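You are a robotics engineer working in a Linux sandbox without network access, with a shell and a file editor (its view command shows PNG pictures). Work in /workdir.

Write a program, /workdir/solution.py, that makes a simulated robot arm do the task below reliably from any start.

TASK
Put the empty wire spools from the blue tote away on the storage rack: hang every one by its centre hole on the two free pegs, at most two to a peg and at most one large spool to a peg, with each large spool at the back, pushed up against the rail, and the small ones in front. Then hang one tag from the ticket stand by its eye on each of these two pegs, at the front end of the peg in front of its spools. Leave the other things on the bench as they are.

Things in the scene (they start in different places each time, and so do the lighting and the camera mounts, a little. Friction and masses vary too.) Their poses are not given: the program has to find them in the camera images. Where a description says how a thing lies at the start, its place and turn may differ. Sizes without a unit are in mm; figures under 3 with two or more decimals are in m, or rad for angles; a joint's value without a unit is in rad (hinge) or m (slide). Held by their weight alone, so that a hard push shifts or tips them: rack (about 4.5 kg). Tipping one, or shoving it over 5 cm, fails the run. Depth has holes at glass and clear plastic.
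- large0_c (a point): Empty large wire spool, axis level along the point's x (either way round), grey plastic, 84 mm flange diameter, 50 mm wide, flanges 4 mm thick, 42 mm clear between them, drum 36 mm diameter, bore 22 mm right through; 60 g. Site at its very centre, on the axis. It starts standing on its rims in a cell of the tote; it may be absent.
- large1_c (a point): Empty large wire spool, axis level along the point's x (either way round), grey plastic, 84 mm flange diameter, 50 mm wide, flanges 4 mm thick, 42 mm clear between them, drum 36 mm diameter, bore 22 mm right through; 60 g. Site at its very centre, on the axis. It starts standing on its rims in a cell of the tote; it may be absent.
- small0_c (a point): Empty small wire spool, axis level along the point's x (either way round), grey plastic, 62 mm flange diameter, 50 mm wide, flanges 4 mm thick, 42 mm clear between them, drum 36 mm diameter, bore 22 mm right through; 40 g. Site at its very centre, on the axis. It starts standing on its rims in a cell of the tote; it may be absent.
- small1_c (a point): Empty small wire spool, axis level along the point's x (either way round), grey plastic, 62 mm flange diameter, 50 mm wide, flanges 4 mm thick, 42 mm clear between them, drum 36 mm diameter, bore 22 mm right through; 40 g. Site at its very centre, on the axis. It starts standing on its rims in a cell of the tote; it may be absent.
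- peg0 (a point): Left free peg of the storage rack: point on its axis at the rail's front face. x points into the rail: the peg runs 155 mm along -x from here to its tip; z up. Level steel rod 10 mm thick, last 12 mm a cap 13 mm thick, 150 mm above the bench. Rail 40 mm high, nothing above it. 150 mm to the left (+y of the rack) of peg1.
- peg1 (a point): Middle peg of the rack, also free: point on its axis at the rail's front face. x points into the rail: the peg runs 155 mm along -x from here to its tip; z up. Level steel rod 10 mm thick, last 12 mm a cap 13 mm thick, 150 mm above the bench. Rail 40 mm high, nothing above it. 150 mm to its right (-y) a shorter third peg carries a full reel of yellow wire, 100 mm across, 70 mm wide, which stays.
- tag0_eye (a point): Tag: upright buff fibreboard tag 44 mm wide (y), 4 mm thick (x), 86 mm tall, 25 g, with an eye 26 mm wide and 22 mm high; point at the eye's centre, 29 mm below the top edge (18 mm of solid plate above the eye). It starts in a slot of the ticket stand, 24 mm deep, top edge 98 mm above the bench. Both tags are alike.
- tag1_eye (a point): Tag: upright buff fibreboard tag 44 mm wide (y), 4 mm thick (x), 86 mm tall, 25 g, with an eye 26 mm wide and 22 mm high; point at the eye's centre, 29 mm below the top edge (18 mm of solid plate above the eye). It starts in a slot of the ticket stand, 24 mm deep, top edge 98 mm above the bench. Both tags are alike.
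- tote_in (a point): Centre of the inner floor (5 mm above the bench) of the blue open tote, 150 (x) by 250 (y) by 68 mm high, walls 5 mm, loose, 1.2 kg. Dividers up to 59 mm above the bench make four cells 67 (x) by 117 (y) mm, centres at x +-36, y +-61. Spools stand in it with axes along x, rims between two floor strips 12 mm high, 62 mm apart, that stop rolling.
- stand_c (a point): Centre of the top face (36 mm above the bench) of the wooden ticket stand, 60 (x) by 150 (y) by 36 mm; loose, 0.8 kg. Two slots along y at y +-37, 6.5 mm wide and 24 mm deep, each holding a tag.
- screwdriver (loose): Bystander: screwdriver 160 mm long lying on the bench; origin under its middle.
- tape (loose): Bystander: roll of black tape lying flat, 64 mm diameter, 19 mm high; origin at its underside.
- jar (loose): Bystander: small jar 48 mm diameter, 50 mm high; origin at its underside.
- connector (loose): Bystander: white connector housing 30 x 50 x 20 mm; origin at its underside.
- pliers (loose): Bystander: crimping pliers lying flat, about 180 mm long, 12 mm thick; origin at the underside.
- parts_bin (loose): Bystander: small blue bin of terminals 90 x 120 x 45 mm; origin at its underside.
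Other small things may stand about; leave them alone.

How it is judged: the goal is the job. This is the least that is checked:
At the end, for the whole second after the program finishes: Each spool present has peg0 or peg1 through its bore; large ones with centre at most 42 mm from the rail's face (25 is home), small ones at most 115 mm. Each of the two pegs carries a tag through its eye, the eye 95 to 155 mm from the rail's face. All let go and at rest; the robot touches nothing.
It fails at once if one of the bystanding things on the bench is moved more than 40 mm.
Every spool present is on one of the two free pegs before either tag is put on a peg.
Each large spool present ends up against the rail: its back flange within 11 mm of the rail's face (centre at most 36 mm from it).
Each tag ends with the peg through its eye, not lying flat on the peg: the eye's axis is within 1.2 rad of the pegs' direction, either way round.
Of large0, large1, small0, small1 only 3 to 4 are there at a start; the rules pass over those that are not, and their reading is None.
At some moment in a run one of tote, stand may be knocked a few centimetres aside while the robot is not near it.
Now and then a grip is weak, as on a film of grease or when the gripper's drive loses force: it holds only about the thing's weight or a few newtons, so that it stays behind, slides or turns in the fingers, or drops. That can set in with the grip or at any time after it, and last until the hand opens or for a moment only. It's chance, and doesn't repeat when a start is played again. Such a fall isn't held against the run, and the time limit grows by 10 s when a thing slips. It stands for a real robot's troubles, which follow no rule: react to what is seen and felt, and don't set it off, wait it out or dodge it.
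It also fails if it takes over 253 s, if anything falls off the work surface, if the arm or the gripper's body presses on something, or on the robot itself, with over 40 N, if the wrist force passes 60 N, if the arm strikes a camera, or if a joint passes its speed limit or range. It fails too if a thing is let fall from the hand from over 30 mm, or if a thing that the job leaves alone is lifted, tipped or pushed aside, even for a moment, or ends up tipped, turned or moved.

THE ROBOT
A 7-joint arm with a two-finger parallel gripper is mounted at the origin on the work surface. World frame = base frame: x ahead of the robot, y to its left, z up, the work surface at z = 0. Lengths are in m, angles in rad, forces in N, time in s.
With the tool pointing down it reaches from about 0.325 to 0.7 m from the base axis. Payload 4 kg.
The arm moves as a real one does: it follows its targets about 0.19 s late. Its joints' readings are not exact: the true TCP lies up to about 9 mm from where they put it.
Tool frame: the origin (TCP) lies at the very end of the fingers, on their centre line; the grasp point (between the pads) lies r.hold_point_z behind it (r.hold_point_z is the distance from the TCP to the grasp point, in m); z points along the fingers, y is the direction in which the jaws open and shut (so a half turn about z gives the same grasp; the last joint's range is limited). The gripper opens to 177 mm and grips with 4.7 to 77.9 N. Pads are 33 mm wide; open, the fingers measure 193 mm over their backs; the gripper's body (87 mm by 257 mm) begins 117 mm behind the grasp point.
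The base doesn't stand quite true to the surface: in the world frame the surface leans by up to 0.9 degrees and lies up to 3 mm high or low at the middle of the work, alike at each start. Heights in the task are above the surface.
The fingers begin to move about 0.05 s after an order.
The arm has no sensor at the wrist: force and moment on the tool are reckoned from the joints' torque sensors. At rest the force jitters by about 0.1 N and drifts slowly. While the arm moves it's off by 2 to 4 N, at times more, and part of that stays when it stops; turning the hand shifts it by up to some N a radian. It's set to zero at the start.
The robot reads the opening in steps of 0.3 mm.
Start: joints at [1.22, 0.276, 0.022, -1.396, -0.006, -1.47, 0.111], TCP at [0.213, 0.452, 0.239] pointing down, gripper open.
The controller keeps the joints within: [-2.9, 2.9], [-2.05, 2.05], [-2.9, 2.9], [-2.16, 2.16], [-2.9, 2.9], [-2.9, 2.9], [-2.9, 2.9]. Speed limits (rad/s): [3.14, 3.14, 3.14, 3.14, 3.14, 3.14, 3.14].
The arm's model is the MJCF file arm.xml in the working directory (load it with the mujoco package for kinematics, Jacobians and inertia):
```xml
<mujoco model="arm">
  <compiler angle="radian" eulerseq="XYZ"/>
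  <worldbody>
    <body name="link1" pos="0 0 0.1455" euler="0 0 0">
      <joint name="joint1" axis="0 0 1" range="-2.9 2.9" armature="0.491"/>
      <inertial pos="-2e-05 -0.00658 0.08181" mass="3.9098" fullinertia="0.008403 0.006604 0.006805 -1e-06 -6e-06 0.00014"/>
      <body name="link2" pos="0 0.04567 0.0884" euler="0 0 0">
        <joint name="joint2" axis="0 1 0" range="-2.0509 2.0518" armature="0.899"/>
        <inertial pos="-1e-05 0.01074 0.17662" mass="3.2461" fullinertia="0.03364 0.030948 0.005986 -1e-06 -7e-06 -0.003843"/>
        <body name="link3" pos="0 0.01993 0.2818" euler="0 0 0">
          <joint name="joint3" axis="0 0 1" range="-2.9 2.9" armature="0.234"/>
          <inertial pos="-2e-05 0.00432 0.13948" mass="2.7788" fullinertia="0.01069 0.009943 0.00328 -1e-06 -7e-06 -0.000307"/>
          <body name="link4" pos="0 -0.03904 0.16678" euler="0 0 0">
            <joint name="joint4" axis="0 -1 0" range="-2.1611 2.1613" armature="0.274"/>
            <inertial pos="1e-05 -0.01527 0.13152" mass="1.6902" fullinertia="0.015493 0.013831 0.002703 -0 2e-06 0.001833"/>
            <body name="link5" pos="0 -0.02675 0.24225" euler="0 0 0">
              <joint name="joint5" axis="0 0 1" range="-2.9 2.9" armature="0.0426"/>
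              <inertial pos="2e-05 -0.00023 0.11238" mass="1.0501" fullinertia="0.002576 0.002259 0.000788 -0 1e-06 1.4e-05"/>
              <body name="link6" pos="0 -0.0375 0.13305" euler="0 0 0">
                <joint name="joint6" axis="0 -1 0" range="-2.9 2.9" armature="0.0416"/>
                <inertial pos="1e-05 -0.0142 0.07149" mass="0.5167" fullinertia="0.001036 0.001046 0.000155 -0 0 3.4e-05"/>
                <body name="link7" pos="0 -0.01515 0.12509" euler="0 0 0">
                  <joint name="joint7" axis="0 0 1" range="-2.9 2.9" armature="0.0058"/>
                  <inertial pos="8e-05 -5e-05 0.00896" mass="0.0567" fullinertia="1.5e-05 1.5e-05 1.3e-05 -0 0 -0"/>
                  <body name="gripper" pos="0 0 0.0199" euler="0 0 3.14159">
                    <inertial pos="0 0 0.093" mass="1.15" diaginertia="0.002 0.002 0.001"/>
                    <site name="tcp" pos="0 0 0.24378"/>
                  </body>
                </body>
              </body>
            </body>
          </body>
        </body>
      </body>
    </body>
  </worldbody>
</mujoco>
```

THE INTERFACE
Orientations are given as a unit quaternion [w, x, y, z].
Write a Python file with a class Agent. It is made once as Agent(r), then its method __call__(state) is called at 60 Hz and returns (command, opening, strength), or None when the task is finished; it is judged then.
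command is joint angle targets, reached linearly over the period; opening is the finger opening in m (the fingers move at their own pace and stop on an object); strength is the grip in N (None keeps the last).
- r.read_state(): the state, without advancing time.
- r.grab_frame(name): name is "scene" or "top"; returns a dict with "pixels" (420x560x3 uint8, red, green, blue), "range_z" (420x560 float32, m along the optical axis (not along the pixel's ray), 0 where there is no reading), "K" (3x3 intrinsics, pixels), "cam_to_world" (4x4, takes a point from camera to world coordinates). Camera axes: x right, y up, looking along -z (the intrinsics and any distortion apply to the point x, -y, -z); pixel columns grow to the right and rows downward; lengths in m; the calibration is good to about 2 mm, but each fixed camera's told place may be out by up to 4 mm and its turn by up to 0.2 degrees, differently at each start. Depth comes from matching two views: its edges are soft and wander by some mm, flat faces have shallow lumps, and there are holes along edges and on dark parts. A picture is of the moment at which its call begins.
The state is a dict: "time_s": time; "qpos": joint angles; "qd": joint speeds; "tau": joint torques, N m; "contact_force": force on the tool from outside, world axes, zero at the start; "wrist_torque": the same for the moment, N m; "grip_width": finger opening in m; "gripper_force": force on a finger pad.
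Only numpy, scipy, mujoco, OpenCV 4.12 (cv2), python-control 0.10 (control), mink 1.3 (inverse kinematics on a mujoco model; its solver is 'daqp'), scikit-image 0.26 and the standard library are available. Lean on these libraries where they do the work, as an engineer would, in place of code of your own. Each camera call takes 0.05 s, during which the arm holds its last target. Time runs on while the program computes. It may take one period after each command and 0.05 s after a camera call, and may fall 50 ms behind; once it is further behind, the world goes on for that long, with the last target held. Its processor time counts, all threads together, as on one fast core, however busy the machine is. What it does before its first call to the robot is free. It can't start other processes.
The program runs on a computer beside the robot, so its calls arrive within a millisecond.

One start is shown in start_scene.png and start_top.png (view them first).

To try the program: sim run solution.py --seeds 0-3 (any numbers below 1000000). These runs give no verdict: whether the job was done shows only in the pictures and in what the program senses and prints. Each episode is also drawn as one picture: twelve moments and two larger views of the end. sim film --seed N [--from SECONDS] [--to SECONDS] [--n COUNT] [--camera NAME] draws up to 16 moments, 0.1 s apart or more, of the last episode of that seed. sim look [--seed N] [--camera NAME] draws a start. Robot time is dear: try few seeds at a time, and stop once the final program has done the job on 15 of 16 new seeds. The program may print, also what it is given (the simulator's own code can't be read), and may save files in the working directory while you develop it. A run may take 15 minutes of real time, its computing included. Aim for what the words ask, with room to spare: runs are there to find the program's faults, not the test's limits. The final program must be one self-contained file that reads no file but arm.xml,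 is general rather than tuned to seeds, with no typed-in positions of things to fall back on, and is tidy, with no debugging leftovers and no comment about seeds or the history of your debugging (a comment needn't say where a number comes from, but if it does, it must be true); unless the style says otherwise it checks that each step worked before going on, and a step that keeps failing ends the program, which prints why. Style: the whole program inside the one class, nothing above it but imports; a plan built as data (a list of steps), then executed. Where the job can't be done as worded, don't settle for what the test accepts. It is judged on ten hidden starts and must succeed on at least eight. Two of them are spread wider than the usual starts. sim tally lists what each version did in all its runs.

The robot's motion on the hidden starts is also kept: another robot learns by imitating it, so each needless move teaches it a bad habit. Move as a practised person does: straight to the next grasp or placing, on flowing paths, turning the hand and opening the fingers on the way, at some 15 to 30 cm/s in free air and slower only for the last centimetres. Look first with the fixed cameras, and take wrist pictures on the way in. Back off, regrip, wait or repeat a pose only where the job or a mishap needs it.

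```bash
cd /workdir; ls -la; cat arm.xml | head -50; sim --help; nproc; python -V
```

View /workdir/start_scene.png

View /workdir/start_top.png

```text
total 648
drwxr-xr-x  3 agent agent   4096 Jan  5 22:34 .
drwxr-xr-x 23 root  root    4096 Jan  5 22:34 ..
-rw-r--r--  1 agent agent   2416 Jan  1  1970 arm.xml
drwxr-xr-x  2 agent agent   4096 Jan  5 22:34 pics
-rw-r--r--  1 agent agent 338178 Jan  1  1970 start_scene.png
-rw-r--r--  1 agent agent 303891 Jan  1  1970 start_top.png
<mujoco model="arm">
  <compiler angle="radian" eulerseq="XYZ"/>
  <worldbody>
    <body name="link1" pos="0 0 0.1455" euler="0 0 0">
      <joint name="joint1" axis="0 0 1" range="-2.9 2.9" armature="0.491"/>
      <inertial pos="-2e-05 -0.00658 0.08181" mass="3.9098" fullinertia="0.008403 0.006604 0.006805 -1e-06 -6e-06 0.00014"/>
      <body name="link2" pos="0 0.04567 0.0884" euler="0 0 0">
        <joint name="joint2" axis="0 1 0" range="-2.0509 2.0518" armature="0.899"/>
        <inertial pos="-1e-05 0.01074 0.17662" mass="3.2461" fullinertia="0.03364 0.030948 0.005986 -1e-06 -7e-06 -0.003843"/>
        <body name="link3" pos="0 0.01993 0.2818" euler="0 0 0">
          <joint name="joint3" axis="0 0 1" range="-2.9 2.9" armature="0.234"/>
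          <inertial pos="-2e-05 0.00432 0.13948" mass="2.7788" fullinertia="0.01069 0.009943 0.00328 -1e-06 -7e-06 -0.000307"/>
          <body name="link4" pos="0 -0.03904 0.16678" euler="0 0 0">
            <joint name="joint4" axis="0 -1 0" range="-2.1611 2.1613" armature="0.274"/>
            <inertial pos="1e-05 -0.01527 0.13152" mass="1.6902" fullinertia="0.015493 0.013831 0.002703 -0 2e-06 0.001833"/>
            <body name="link5" pos="0 -0.02675 0.24225" euler="0 0 0">
              <joint name="joint5" axis="0 0 1" range="-2.9 2.9" armature="0.0426"/>
              <inertial pos="2e-05 -0.00023 0.11238" mass="1.0501" fullinertia="0.002576 0.002259 0.000788 -0 1e-06 1.4e-05"/>
              <body name="link6" pos="0 -0.0375 0.13305" euler="0 0 0">
                <joint name="joint6" axis="0 -1 0" range="-2.9 2.9" armature="0.0416"/>
                <inertial pos="1e-05 -0.0142 0.07149" mass="0.5167" fullinertia="0.001036 0.001046 0.000155 -0 0 3.4e-05"/>
                <body name="link7" pos="0 -0.01515 0.12509" euler="0 0 0">
                  <joint name="joint7" axis="0 0 1" range="-2.9 2.9" armature="0.0058"/>
                  <inertial pos="8e-05 -5e-05 0.00896" mass="0.0567" fullinertia="1.5e-05 1.5e-05 1.3e-05 -0 0 -0"/>
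                  <body name="gripper" pos="0 0 0.0199" euler="0 0 3.14159">
                    <inertial pos="0 0 0.093" mass="1.15" diaginertia="0.002 0.002 0.001"/>
                    <site name="tcp" pos="0 0 0.24378"/>
                  </body>
                </body>
              </body>
            </body>
          </body>
        </body>
      </body>
    </body>
  </worldbody>
</mujoco>usage: sim [-h] {run,look,film,tally} ...

positional arguments:
  {run,look,film,tally}

options:
  -h, --help            show this help message and exit
4
Python 3.13.15
```

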